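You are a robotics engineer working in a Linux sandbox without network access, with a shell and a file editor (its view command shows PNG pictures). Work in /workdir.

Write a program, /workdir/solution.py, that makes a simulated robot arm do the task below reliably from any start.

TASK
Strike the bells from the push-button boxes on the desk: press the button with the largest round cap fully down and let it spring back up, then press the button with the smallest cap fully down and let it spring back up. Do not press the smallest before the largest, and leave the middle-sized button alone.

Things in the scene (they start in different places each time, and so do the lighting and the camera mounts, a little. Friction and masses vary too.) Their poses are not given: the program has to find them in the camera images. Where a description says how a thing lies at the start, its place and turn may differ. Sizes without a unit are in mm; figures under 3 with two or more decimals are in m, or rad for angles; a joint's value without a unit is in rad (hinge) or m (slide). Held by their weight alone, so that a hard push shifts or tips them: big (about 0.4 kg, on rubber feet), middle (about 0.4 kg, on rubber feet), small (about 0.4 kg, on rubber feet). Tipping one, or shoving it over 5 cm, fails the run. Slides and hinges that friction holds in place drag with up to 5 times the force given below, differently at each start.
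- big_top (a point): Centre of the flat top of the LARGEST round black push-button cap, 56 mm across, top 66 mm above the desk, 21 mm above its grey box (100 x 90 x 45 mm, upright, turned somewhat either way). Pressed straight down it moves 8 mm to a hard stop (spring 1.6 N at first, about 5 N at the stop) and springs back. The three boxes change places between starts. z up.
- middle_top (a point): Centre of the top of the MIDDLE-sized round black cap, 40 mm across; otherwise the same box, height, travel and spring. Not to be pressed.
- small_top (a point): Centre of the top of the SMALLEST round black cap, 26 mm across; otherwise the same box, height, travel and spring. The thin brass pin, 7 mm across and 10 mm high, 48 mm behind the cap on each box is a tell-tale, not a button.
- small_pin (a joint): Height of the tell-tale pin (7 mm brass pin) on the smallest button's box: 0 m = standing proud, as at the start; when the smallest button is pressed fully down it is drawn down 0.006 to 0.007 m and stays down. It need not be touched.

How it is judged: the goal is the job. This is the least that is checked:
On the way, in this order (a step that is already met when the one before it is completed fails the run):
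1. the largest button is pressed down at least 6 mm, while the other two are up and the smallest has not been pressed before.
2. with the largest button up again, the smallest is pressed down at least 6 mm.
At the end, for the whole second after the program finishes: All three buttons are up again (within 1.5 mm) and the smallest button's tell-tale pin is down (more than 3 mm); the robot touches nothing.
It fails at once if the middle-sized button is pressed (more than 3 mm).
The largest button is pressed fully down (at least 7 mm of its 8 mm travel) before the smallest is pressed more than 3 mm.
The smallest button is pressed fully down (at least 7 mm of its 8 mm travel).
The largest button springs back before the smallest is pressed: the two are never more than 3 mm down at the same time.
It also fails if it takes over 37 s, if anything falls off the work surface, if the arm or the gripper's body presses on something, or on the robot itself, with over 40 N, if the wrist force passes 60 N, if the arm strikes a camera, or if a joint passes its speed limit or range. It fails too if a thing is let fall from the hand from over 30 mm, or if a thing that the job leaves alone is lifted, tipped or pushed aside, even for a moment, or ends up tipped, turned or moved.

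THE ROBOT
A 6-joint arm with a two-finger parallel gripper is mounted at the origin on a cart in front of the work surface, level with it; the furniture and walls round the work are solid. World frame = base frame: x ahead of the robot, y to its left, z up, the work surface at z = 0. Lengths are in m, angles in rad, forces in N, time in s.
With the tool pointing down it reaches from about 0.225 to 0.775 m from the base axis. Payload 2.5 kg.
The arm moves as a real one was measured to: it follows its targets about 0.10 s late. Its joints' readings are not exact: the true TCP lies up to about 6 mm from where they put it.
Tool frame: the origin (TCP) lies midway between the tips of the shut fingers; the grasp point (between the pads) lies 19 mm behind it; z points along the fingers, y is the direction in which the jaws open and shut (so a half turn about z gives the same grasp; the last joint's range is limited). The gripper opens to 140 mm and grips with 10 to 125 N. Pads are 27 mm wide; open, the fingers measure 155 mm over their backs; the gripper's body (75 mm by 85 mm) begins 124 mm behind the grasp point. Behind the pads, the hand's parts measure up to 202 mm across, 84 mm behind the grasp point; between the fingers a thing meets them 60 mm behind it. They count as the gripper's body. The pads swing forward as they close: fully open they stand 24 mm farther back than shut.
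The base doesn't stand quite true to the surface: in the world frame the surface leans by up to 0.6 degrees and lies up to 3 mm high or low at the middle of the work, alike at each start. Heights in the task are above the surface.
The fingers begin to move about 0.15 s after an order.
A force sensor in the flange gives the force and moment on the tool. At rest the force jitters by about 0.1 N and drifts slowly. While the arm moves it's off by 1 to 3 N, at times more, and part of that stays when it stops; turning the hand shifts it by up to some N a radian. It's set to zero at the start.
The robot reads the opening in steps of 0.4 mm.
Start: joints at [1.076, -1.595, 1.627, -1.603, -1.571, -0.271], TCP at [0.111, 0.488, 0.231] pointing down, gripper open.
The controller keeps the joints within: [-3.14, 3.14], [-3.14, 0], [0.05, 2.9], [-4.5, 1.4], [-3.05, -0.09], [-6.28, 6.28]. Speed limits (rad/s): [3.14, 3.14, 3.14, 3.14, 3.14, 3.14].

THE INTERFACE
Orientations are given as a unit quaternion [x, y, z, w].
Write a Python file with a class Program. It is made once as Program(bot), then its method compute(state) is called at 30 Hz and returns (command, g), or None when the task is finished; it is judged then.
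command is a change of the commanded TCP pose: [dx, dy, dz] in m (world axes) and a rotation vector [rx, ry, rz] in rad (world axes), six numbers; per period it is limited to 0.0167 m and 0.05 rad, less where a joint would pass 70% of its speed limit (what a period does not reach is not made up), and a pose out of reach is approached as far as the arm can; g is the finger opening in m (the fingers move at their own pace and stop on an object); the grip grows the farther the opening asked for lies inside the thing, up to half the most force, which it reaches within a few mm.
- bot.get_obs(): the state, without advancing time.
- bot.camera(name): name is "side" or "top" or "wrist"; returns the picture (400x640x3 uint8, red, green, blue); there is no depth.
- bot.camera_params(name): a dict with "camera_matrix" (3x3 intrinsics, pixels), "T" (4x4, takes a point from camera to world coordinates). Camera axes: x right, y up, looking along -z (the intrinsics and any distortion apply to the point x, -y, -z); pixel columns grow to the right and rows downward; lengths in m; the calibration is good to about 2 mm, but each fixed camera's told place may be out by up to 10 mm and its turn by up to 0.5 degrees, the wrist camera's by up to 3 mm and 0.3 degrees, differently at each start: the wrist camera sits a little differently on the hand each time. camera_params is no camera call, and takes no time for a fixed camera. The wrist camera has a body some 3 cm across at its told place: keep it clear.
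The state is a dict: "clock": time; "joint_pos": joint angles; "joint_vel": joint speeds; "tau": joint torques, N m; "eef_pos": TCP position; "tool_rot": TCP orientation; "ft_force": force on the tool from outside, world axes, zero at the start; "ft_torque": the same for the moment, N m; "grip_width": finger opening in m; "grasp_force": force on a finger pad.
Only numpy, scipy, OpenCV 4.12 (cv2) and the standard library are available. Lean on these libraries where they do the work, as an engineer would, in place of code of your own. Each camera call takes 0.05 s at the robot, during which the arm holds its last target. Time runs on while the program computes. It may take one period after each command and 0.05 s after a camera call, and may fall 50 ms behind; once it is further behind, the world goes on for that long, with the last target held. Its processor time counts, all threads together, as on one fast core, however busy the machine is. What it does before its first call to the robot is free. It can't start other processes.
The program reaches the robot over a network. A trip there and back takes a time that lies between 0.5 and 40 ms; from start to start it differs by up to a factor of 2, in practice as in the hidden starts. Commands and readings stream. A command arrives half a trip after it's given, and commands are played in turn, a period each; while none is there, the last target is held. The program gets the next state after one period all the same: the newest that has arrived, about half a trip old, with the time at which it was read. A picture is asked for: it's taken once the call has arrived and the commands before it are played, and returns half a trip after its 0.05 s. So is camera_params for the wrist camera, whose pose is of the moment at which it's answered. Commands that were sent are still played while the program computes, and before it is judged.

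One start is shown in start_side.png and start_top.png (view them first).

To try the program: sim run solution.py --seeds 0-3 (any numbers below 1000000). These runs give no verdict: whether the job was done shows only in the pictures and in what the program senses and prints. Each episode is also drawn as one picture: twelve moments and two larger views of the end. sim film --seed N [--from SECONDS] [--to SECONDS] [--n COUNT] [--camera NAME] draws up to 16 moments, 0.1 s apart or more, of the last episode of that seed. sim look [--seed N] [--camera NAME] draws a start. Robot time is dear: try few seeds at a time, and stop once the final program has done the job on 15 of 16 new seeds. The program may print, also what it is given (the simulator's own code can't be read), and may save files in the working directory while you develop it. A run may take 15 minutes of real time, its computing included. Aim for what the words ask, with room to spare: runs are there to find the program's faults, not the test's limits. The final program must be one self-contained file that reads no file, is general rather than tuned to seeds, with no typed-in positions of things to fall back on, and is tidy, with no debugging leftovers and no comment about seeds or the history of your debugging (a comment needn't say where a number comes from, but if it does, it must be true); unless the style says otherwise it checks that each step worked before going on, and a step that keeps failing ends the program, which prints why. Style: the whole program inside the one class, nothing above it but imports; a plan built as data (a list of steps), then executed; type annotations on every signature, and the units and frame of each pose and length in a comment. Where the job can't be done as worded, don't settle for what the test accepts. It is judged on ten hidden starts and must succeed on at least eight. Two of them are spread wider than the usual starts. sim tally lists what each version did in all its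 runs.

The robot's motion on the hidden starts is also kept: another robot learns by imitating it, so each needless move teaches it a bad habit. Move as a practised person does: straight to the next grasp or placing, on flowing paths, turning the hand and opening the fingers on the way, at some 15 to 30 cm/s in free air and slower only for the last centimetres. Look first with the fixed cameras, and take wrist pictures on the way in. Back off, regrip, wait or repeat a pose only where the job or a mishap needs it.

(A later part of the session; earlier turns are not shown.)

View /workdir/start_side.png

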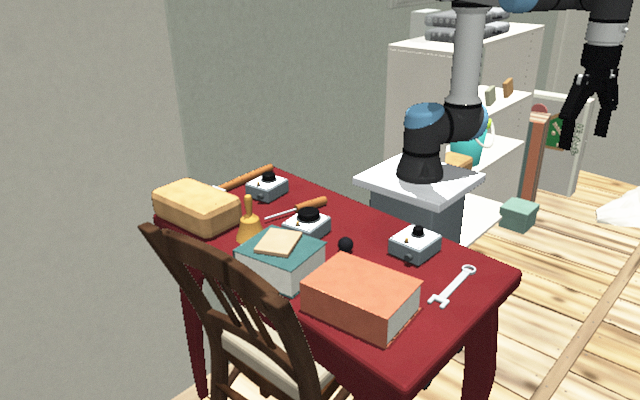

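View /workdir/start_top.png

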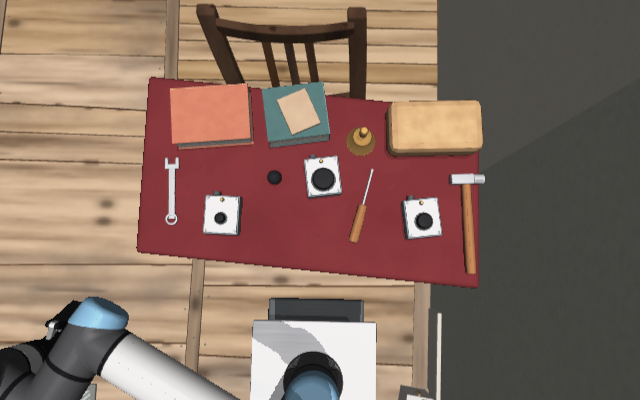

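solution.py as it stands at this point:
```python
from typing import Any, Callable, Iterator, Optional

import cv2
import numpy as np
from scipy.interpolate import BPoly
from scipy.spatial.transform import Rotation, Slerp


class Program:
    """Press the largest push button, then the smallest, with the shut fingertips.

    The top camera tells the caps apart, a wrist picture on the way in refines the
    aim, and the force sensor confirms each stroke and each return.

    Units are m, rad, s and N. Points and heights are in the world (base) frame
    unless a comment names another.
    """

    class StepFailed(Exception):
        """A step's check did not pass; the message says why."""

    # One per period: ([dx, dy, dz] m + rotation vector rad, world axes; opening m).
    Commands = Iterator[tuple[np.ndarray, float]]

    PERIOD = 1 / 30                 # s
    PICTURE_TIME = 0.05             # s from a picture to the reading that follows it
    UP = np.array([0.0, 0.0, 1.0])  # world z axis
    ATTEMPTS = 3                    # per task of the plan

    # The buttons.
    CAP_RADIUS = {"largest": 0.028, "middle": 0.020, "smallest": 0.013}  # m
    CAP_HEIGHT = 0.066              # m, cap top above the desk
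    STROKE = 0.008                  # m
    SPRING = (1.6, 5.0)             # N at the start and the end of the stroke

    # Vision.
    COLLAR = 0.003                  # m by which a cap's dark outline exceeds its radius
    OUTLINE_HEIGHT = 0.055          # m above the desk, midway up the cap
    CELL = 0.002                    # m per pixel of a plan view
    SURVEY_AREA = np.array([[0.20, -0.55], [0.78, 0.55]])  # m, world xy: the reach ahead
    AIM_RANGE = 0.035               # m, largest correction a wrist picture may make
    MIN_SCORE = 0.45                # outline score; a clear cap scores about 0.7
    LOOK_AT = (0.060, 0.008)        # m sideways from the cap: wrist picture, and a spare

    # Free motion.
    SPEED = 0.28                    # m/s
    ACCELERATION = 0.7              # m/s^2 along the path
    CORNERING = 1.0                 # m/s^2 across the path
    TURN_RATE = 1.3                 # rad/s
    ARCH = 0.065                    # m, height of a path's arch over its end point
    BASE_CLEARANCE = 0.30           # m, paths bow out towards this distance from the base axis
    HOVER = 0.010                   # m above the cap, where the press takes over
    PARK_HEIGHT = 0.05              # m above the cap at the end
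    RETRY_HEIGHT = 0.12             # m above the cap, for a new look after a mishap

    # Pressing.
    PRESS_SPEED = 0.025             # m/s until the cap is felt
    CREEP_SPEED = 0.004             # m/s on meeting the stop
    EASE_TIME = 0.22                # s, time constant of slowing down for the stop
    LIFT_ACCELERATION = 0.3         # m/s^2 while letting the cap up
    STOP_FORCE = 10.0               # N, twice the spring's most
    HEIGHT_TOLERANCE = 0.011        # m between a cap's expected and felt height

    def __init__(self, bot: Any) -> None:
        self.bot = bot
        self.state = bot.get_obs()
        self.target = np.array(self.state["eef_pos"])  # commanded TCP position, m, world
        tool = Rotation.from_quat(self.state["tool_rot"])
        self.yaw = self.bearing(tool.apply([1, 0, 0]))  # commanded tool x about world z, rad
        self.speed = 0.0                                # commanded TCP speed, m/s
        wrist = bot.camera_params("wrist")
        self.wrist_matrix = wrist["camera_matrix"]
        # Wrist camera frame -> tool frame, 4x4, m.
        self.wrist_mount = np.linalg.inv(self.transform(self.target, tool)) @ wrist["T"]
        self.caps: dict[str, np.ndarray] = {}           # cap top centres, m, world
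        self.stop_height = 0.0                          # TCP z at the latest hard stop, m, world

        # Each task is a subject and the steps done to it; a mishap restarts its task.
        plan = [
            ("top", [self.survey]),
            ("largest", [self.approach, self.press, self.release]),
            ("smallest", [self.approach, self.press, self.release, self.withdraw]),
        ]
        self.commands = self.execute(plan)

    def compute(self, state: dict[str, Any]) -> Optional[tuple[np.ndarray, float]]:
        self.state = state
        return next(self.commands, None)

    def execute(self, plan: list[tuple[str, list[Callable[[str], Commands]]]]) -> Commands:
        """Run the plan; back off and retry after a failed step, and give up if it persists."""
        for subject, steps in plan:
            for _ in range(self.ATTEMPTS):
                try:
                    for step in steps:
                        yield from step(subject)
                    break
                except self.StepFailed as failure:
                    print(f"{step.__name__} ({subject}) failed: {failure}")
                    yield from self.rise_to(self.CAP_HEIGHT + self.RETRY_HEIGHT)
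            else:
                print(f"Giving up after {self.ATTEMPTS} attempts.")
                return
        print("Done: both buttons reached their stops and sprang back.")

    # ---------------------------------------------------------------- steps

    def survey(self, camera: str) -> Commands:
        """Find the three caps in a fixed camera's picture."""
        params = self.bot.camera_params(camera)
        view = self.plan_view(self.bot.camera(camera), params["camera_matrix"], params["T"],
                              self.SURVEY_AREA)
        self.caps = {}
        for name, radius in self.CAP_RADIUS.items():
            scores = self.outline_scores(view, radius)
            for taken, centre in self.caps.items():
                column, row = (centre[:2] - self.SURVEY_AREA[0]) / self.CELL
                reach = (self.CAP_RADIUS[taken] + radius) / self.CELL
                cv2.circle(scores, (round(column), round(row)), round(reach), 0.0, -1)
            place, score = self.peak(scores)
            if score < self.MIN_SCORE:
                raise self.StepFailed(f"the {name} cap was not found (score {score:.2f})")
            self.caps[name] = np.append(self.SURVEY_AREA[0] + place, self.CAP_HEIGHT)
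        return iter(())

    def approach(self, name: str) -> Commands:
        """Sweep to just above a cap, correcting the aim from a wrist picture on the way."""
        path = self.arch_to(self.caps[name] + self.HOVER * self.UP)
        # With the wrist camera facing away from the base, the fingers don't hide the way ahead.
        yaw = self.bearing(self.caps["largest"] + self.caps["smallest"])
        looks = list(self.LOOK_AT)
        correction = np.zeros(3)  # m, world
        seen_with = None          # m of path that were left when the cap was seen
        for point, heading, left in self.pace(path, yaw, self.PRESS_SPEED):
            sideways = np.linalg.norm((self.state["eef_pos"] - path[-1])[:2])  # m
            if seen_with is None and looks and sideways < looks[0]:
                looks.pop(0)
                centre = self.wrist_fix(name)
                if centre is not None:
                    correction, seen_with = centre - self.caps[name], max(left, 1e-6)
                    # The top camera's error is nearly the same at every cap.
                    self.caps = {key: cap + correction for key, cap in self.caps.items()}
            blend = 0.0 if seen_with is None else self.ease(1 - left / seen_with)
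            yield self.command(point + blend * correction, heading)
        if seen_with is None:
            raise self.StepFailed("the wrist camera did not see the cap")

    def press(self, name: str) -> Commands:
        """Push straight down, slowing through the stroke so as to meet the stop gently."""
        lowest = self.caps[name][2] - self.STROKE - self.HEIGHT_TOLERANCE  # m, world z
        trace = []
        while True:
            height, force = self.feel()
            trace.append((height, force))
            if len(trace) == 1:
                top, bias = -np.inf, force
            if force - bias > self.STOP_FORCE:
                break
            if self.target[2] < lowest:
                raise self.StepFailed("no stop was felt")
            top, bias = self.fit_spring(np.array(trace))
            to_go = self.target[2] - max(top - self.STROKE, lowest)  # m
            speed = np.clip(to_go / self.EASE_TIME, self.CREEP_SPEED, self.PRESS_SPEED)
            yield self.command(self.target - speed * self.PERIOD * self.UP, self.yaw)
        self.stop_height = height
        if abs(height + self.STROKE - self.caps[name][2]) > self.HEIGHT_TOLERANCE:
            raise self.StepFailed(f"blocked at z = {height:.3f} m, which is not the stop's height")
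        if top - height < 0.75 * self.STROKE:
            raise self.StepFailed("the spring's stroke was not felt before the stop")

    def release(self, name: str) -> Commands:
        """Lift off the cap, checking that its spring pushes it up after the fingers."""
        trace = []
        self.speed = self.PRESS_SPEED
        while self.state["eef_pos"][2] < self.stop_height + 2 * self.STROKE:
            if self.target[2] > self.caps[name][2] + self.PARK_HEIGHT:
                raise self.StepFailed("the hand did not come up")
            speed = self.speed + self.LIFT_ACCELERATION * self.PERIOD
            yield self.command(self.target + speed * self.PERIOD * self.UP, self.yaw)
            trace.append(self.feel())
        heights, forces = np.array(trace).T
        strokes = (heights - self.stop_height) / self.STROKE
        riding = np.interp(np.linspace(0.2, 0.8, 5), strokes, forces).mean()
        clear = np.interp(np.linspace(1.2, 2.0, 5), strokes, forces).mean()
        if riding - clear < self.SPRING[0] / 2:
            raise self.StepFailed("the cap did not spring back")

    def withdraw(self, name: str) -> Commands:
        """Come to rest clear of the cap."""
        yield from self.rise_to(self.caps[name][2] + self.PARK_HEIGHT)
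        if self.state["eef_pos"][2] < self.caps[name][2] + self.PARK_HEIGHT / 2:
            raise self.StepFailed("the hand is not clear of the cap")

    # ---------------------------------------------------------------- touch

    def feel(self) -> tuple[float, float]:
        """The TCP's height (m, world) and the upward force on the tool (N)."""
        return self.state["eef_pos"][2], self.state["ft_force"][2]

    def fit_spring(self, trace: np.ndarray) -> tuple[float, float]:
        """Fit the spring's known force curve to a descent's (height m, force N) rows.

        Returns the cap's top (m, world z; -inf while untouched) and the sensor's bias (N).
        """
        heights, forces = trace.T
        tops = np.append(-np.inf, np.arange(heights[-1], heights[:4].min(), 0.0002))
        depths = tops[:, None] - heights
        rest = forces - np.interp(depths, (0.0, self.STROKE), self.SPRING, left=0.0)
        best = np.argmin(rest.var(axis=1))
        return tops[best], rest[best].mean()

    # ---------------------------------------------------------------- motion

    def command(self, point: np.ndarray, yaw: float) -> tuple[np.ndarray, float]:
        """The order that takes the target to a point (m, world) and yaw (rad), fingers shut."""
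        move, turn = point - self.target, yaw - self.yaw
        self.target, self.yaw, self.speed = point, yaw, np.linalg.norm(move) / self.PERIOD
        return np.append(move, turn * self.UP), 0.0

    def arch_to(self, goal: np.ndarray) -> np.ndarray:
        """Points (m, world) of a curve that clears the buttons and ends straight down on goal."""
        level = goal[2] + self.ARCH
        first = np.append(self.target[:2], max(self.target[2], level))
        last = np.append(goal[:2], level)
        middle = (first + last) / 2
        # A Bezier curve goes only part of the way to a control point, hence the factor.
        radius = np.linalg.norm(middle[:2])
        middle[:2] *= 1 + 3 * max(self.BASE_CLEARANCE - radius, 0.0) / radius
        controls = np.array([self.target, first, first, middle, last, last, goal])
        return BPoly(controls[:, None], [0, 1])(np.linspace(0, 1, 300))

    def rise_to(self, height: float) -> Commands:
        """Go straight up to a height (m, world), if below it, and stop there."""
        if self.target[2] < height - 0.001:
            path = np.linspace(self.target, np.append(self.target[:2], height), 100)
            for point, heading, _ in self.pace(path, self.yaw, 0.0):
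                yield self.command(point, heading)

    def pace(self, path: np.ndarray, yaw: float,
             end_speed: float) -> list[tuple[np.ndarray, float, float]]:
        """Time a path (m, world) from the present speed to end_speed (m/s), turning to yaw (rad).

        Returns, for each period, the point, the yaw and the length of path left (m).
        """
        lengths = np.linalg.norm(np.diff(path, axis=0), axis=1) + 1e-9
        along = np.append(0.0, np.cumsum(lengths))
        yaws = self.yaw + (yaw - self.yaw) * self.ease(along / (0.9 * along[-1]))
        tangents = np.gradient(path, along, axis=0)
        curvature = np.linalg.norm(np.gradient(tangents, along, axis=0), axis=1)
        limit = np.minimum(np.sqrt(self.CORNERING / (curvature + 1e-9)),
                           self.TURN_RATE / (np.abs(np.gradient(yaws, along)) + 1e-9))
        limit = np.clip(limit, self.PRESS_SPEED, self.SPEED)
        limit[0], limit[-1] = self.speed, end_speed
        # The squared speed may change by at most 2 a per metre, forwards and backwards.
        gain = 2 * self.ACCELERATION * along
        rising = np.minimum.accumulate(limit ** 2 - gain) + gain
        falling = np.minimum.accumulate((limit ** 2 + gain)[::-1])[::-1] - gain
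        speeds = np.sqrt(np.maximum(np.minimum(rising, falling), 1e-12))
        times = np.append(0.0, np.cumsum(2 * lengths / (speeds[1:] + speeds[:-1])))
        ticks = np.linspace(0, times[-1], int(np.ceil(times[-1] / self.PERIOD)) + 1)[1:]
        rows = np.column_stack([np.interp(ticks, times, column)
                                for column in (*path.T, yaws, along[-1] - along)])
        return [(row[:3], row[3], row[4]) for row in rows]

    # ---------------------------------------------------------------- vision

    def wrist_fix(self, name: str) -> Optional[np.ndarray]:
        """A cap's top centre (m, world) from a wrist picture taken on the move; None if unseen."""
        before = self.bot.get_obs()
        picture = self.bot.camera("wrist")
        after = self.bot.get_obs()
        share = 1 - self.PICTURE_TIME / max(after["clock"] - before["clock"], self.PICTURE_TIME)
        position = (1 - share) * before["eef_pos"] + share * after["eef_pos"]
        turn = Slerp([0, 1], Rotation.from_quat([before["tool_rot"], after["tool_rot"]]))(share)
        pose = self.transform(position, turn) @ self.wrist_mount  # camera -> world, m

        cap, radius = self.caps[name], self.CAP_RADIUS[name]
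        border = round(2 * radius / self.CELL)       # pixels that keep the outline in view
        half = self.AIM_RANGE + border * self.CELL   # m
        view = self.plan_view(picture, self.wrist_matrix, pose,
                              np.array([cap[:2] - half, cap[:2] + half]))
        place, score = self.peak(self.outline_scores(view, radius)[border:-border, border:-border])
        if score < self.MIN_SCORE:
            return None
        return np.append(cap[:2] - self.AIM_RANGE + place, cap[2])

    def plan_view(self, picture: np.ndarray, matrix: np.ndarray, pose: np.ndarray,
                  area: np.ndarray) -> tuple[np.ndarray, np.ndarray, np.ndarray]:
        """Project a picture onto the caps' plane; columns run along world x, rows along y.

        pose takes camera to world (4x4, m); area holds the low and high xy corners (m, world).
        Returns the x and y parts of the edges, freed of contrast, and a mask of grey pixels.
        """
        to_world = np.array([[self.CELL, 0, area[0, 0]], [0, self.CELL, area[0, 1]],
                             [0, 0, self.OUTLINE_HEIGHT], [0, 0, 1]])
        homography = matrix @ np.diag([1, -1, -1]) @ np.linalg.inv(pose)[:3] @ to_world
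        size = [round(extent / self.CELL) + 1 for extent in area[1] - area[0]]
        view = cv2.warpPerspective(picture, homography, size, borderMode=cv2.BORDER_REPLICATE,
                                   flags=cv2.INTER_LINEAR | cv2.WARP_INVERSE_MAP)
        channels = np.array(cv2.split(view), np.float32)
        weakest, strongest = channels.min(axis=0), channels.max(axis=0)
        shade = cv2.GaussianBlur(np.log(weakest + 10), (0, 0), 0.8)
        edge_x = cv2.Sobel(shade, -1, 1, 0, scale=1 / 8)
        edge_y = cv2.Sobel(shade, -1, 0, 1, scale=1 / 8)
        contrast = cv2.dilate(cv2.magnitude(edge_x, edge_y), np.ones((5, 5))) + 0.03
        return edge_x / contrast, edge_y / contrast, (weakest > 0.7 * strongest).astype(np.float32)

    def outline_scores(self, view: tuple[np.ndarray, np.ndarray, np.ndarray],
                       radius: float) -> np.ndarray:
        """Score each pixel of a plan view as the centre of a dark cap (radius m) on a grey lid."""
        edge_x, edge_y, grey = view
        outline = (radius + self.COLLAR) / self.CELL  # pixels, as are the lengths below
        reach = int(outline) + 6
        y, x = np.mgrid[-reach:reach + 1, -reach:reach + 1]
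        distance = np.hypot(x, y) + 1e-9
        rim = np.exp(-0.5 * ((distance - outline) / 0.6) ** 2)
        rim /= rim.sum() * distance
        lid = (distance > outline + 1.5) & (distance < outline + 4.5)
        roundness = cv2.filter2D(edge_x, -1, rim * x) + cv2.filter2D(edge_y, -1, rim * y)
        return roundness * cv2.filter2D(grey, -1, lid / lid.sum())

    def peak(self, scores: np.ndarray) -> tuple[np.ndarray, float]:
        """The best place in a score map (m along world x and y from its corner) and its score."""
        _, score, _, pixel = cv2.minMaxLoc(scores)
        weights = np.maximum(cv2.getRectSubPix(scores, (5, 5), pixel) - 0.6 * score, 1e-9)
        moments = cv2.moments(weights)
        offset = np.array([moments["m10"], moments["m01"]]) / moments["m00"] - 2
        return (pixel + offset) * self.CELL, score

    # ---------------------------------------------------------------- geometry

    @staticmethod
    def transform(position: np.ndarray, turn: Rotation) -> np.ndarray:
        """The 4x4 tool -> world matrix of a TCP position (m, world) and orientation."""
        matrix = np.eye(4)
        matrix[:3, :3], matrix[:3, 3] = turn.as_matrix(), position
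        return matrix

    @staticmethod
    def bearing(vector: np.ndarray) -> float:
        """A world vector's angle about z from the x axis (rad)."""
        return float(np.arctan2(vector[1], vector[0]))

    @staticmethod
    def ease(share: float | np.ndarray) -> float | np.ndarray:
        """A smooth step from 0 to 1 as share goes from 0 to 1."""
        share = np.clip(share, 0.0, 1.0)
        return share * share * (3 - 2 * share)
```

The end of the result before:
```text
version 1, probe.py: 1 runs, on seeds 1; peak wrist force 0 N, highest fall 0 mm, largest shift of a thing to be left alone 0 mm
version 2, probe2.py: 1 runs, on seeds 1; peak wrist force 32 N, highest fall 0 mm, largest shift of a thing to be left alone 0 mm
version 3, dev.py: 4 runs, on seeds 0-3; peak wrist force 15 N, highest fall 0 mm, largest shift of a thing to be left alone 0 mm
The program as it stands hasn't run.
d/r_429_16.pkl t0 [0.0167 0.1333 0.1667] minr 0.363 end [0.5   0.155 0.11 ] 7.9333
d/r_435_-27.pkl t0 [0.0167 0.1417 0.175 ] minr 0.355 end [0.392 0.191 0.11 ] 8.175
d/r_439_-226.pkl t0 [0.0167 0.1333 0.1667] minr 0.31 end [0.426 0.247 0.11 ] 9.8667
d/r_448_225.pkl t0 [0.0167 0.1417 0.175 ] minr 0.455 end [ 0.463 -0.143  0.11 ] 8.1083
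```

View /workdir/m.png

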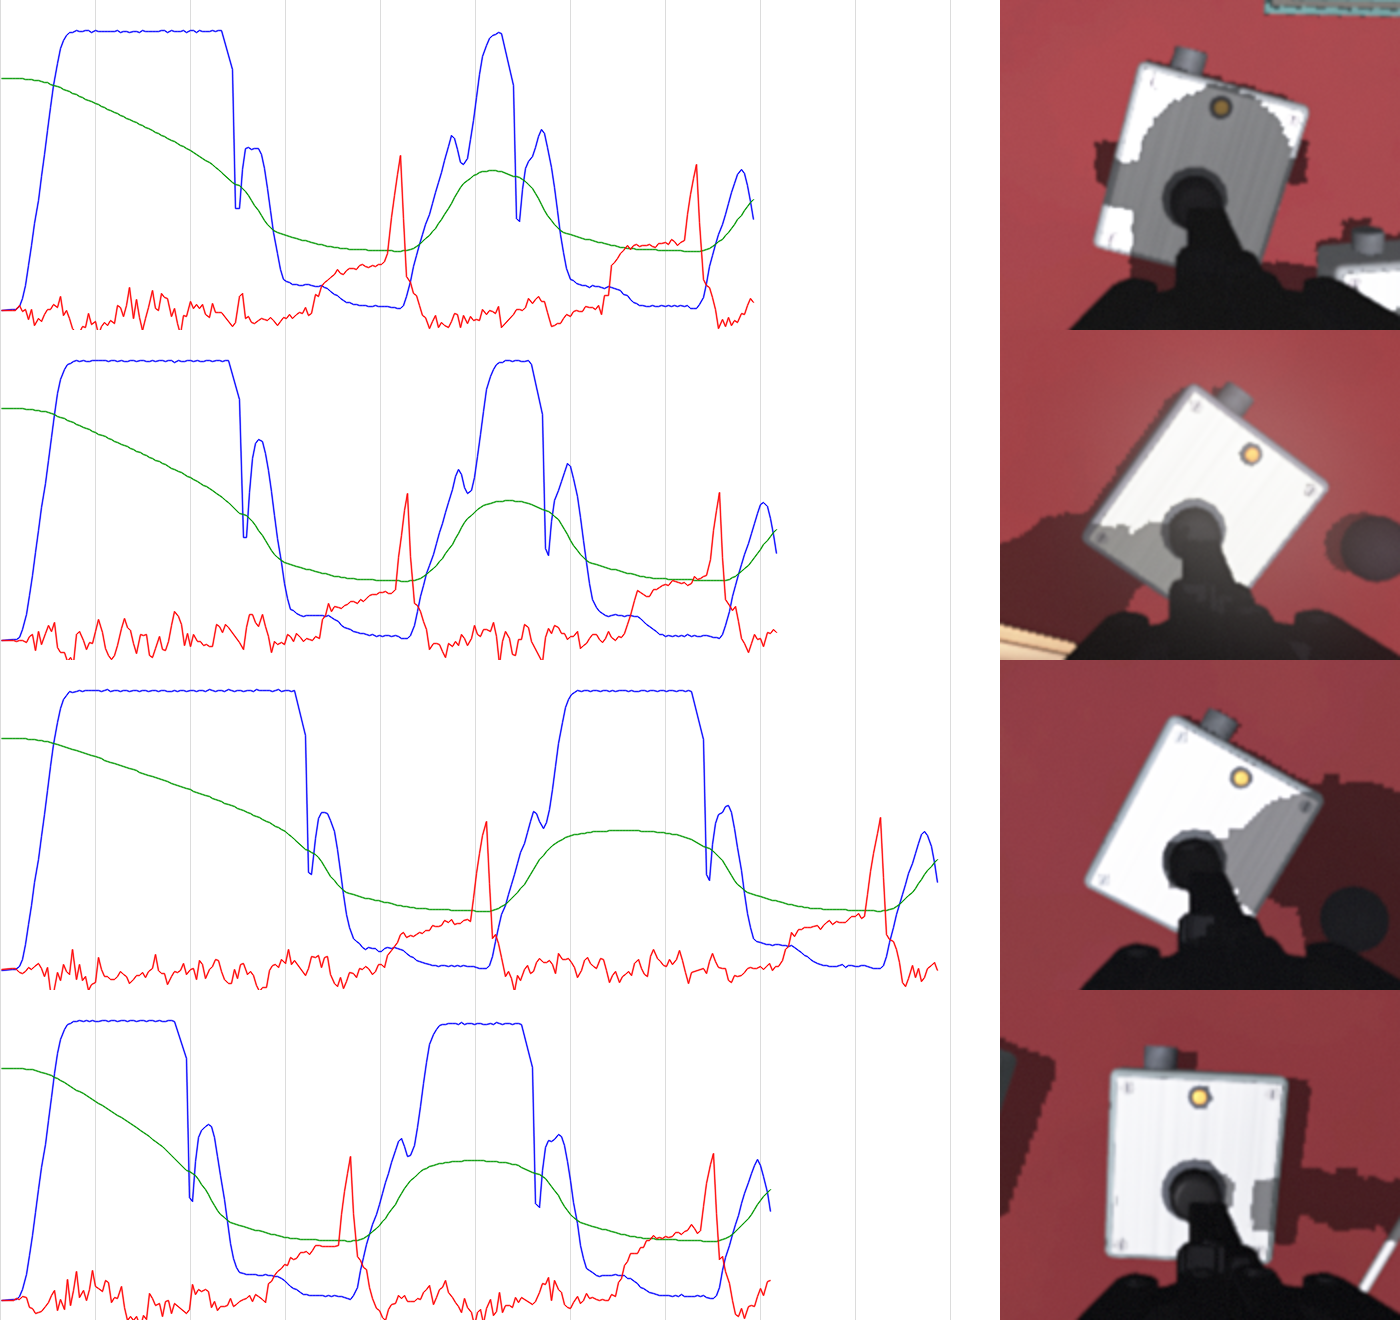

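```bash
cd /workdir; sed -i "s|STOP_FORCE = 10.0               # N, twice the spring's most|STOP_FORCE = 13.0               # N, well above the spring plus the tell-tale's drag|" solution.py; grep -n "STOP_FORCE =" solution.py
cat solution.py tail.txt > fault.py; cat >> fault.py <<'E'
    n=0
    def wrist_fix(s,name):
        s.n+=1; c=super().wrist_fix(name)
        if s.n in (1,2,4): return None
        return c+np.array([0,.028,0]) if s.n==5 else c
E
sim run fault.py --seeds 11
```

```text
61:    STOP_FORCE = 13.0               # N, well above the spring plus the tell-tale's drag
seed 11: ran (13.81 s)
  peaks (forces smoothed over 0.04 s; joint_speed as a share of its limit): {'wrist_N': 18.54, 'joint_speed': 0.24}
  printed:
    peak [166.5 832.1] 0.76; peak [259.7 333.3] 0.76; peak [229.5 618.2] 0.74; peak [9.7 0.7] 0.66; peak [8.5 1.7] 0.59; approach (largest) failed: the wrist camera did not see the cap
    peak [8.4 1.6] 0.64; 
    largest top 67.3 stop 59.2 stroke 8.0 bias 1.0 return 3.2
    peak [ 2.  -0.7] 0.67; peak [1.1 0.4] 0.58; press (smallest) failed: no stop was felt
    peak [  0.5 -28. ] 0.59; 
    smallest top 66.9 stop 58.8 stroke 8.1 bias 0.9 return 2.3
    Done: both buttons reached their stops and sprang back.
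seed 11 drawn, picture: /workdir/pics/film_7_11.png
1 run
```

```bash
cd /workdir; sim run solution.py --seeds 100-107
```

```text
seed 100: ran (10.77 s)
  peaks (forces smoothed over 0.04 s; joint_speed as a share of its limit): {'wrist_N': 18.07, 'joint_speed': 0.31}
  printed:
    Done: both buttons reached their stops and sprang back.
seed 101: ran (11.64 s)
  peaks (forces smoothed over 0.04 s; joint_speed as a share of its limit): {'wrist_N': 19.46, 'joint_speed': 0.3}
  printed:
    Done: both buttons reached their stops and sprang back.
seed 102: ran (9.82 s, 0.05 s of it while the program computed)
  peaks (forces smoothed over 0.04 s; joint_speed as a share of its limit): {'wrist_N': 17.45, 'joint_speed': 0.23}
  printed:
    Done: both buttons reached their stops and sprang back.
seed 103: ran (10.87 s)
  peaks (forces smoothed over 0.04 s; joint_speed as a share of its limit): {'wrist_N': 18.34, 'joint_speed': 0.3}
  printed:
    Done: both buttons reached their stops and sprang back.
seed 104: ran (9.47 s)
  peaks (forces smoothed over 0.04 s; joint_speed as a share of its limit): {'wrist_N': 18.66, 'joint_speed': 0.2}
  printed:
    Done: both buttons reached their stops and sprang back.
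seed 105: ran (9.83 s)
  peaks (forces smoothed over 0.04 s; joint_speed as a share of its limit): {'wrist_N': 18.09, 'joint_speed': 0.22}
  printed:
    Done: both buttons reached their stops and sprang back.
seed 106: ran (10.37 s)
  peaks (forces smoothed over 0.04 s; joint_speed as a share of its limit): {'wrist_N': 18.85, 'joint_speed': 0.31}
  printed:
    Done: both buttons reached their stops and sprang back.
seed 107: ran (10.96 s)
  peaks (forces smoothed over 0.04 s; joint_speed as a share of its limit): {'wrist_N': 18.3, 'joint_speed': 0.31}
  printed:
    Done: both buttons reached their stops and sprang back.
seed 100 drawn, picture: /workdir/pics/film_15_100.png
seed 101 drawn, picture: /workdir/pics/film_15_101.png
seed 102 drawn, picture: /workdir/pics/film_15_102.png
seed 103 drawn, picture: /workdir/pics/film_15_103.png
seed 104 drawn, picture: /workdir/pics/film_15_104.png
seed 105 drawn, picture: /workdir/pics/film_15_105.png
seed 106 drawn, picture: /workdir/pics/film_15_106.png
seed 107 drawn, picture: /workdir/pics/film_15_107.png
8 run
```

```bash
cd /workdir; sim run solution.py --seeds 108-115 | grep -v drawn; sim tally; python3 -c "
import cv2,glob,numpy as np
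for n,a in(('m',100),('m2',108)):
    im=[cv2.resize(cv2.imread(glob.glob(f'pics/film_*_{s}.png')[0])[675:1050,100:],None,fx=.85,fy=.85,interpolation=cv2.INTER_AREA) for s in range(a,a+8)]
    cv2.imwrite(n+'.png',np.vstack([np.hstack(im[i:i+2]) for i in range(0,8,2)]))"
```

View /workdir/m.png

View /workdir/m2.png

```text
seed 108: ran (11.01 s)
  peaks (forces smoothed over 0.04 s; joint_speed as a share of its limit): {'wrist_N': 18.89, 'joint_speed': 0.29}
  printed:
    Done: both buttons reached their stops and sprang back.
seed 109: ran (10.57 s)
  peaks (forces smoothed over 0.04 s; joint_speed as a share of its limit): {'wrist_N': 18.76, 'joint_speed': 0.31}
  printed:
    Done: both buttons reached their stops and sprang back.
seed 110: ran (10.84 s)
  peaks (forces smoothed over 0.04 s; joint_speed as a share of its limit): {'wrist_N': 19.8, 'joint_speed': 0.31}
  printed:
    Done: both buttons reached their stops and sprang back.
seed 111: ran (10.9 s)
  peaks (forces smoothed over 0.04 s; joint_speed as a share of its limit): {'wrist_N': 17.58, 'joint_speed': 0.31}
  printed:
    Done: both buttons reached their stops and sprang back.
seed 112: ran (9.3 s)
  peaks (forces smoothed over 0.04 s; joint_speed as a share of its limit): {'wrist_N': 18.04, 'joint_speed': 0.19}
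  printed:
    Done: both buttons reached their stops and sprang back.
seed 113: ran (9.56 s)
  peaks (forces smoothed over 0.04 s; joint_speed as a share of its limit): {'wrist_N': 17.65, 'joint_speed': 0.23}
  printed:
    Done: both buttons reached their stops and sprang back.
seed 114: ran (9.86 s, 0.05 s of it while the program computed)
  peaks (forces smoothed over 0.04 s; joint_speed as a share of its limit): {'wrist_N': 19.34, 'joint_speed': 0.25}
  printed:
    Done: both buttons reached their stops and sprang back.
seed 115: ran (9.54 s)
  peaks (forces smoothed over 0.04 s; joint_speed as a share of its limit): {'wrist_N': 18.66, 'joint_speed': 0.26}
  printed:
    Done: both buttons reached their stops and sprang back.
8 run
version 1, probe.py: 1 runs, on seeds 1; peak wrist force 0 N, highest fall 0 mm, largest shift of a thing to be left alone 0 mm
version 2, probe2.py: 1 runs, on seeds 1; peak wrist force 32 N, highest fall 0 mm, largest shift of a thing to be left alone 0 mm
version 3, dev.py: 4 runs, on seeds 0-3; peak wrist force 15 N, highest fall 0 mm, largest shift of a thing to be left alone 0 mm
version 4, fault.py: 1 runs, on seeds 11; peak wrist force 18 N, highest fall 0 mm, largest shift of a thing to be left alone 0 mm
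version 5, solution.py as it stands: 16 runs, on seeds 100-115; peak wrist force 20 N, highest fall 0 mm, largest shift of a thing to be left alone 0 mm
```

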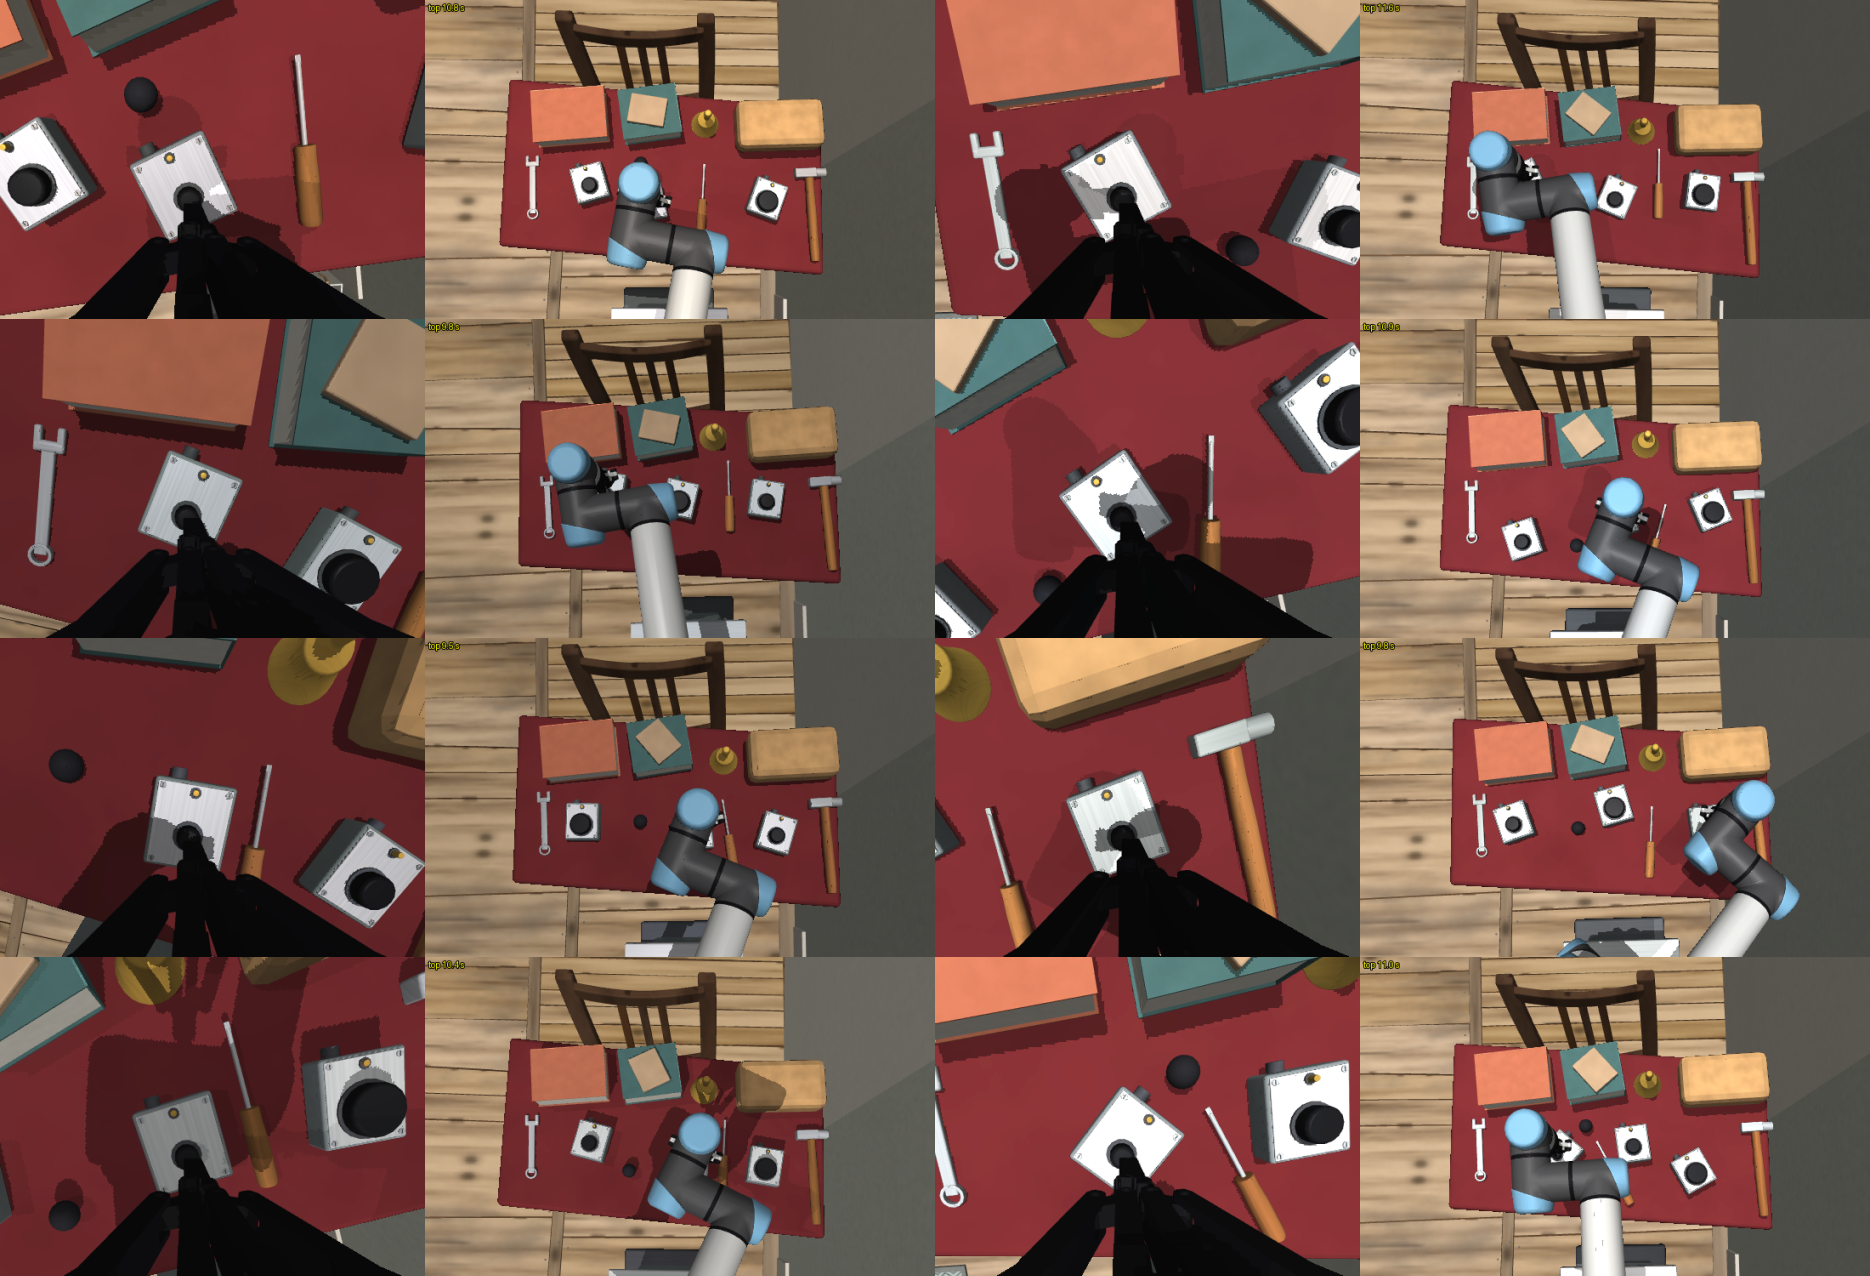

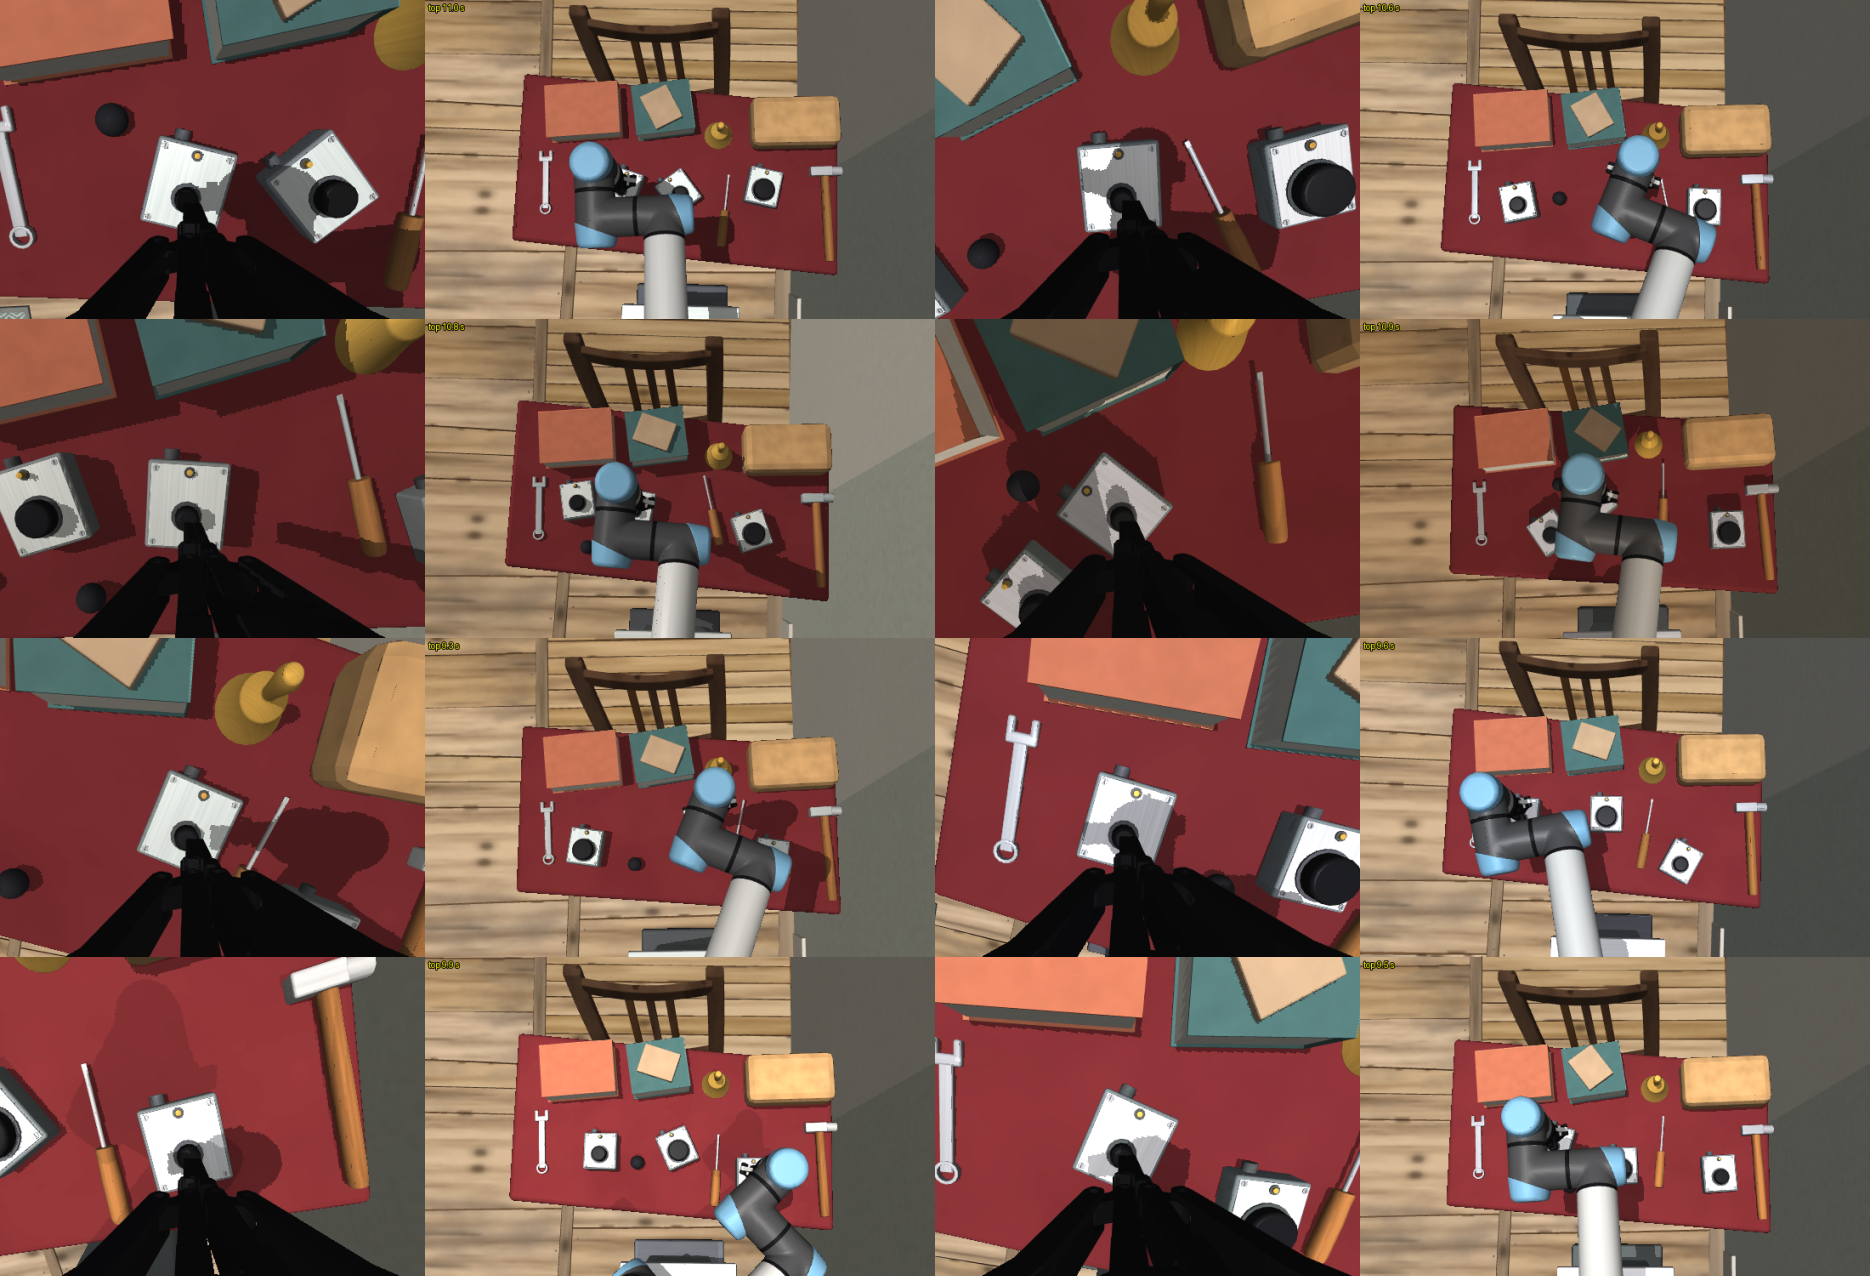

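```bash
cd /workdir; python3 -c "
import cv2,glob,numpy as np
im=[]
for s in range(100,116):
    f=cv2.imread(glob.glob(f'pics/film_*_{s}.png')[0]); im.append(np.hstack([cv2.resize(f[265:425,50:270],(309,225)),cv2.resize(f[760:1030,690:1110],(300,225))]))
im+=[im[0]*0]*2
cv2.imwrite('pics/first_press.png',np.vstack([np.hstack(im[i:i+3]) for i in range(0,18,3)]))"
rm -rf d __pycache__ probe.py probe2.py an.py an2.py an3.py det.py dev.py fault.py tail.txt m.png m2.png; ls
```

View /workdir/pics/first_press.png

```text
pics
solution.py
start_side.png
start_top.png
```

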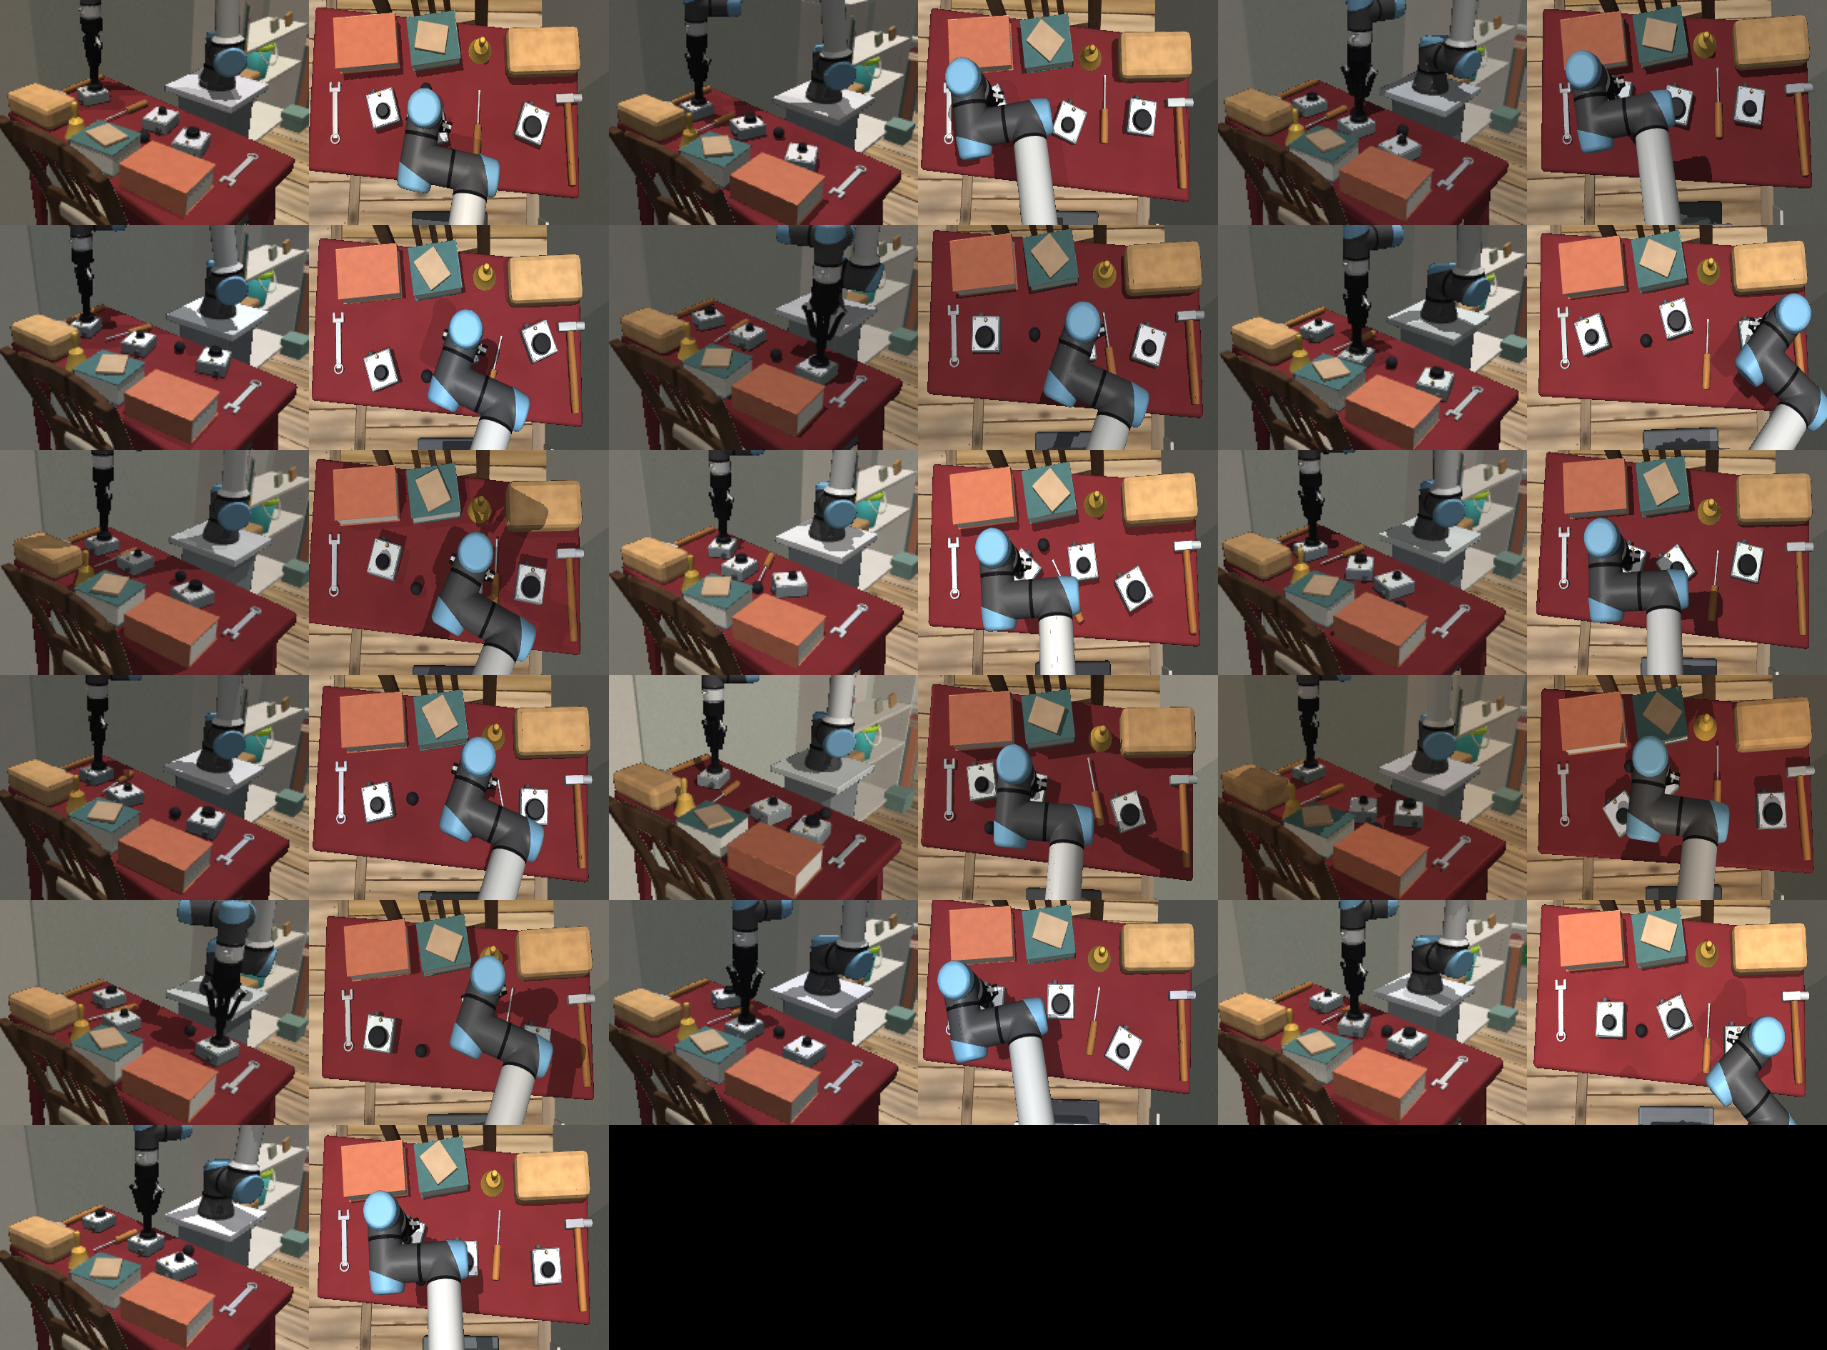

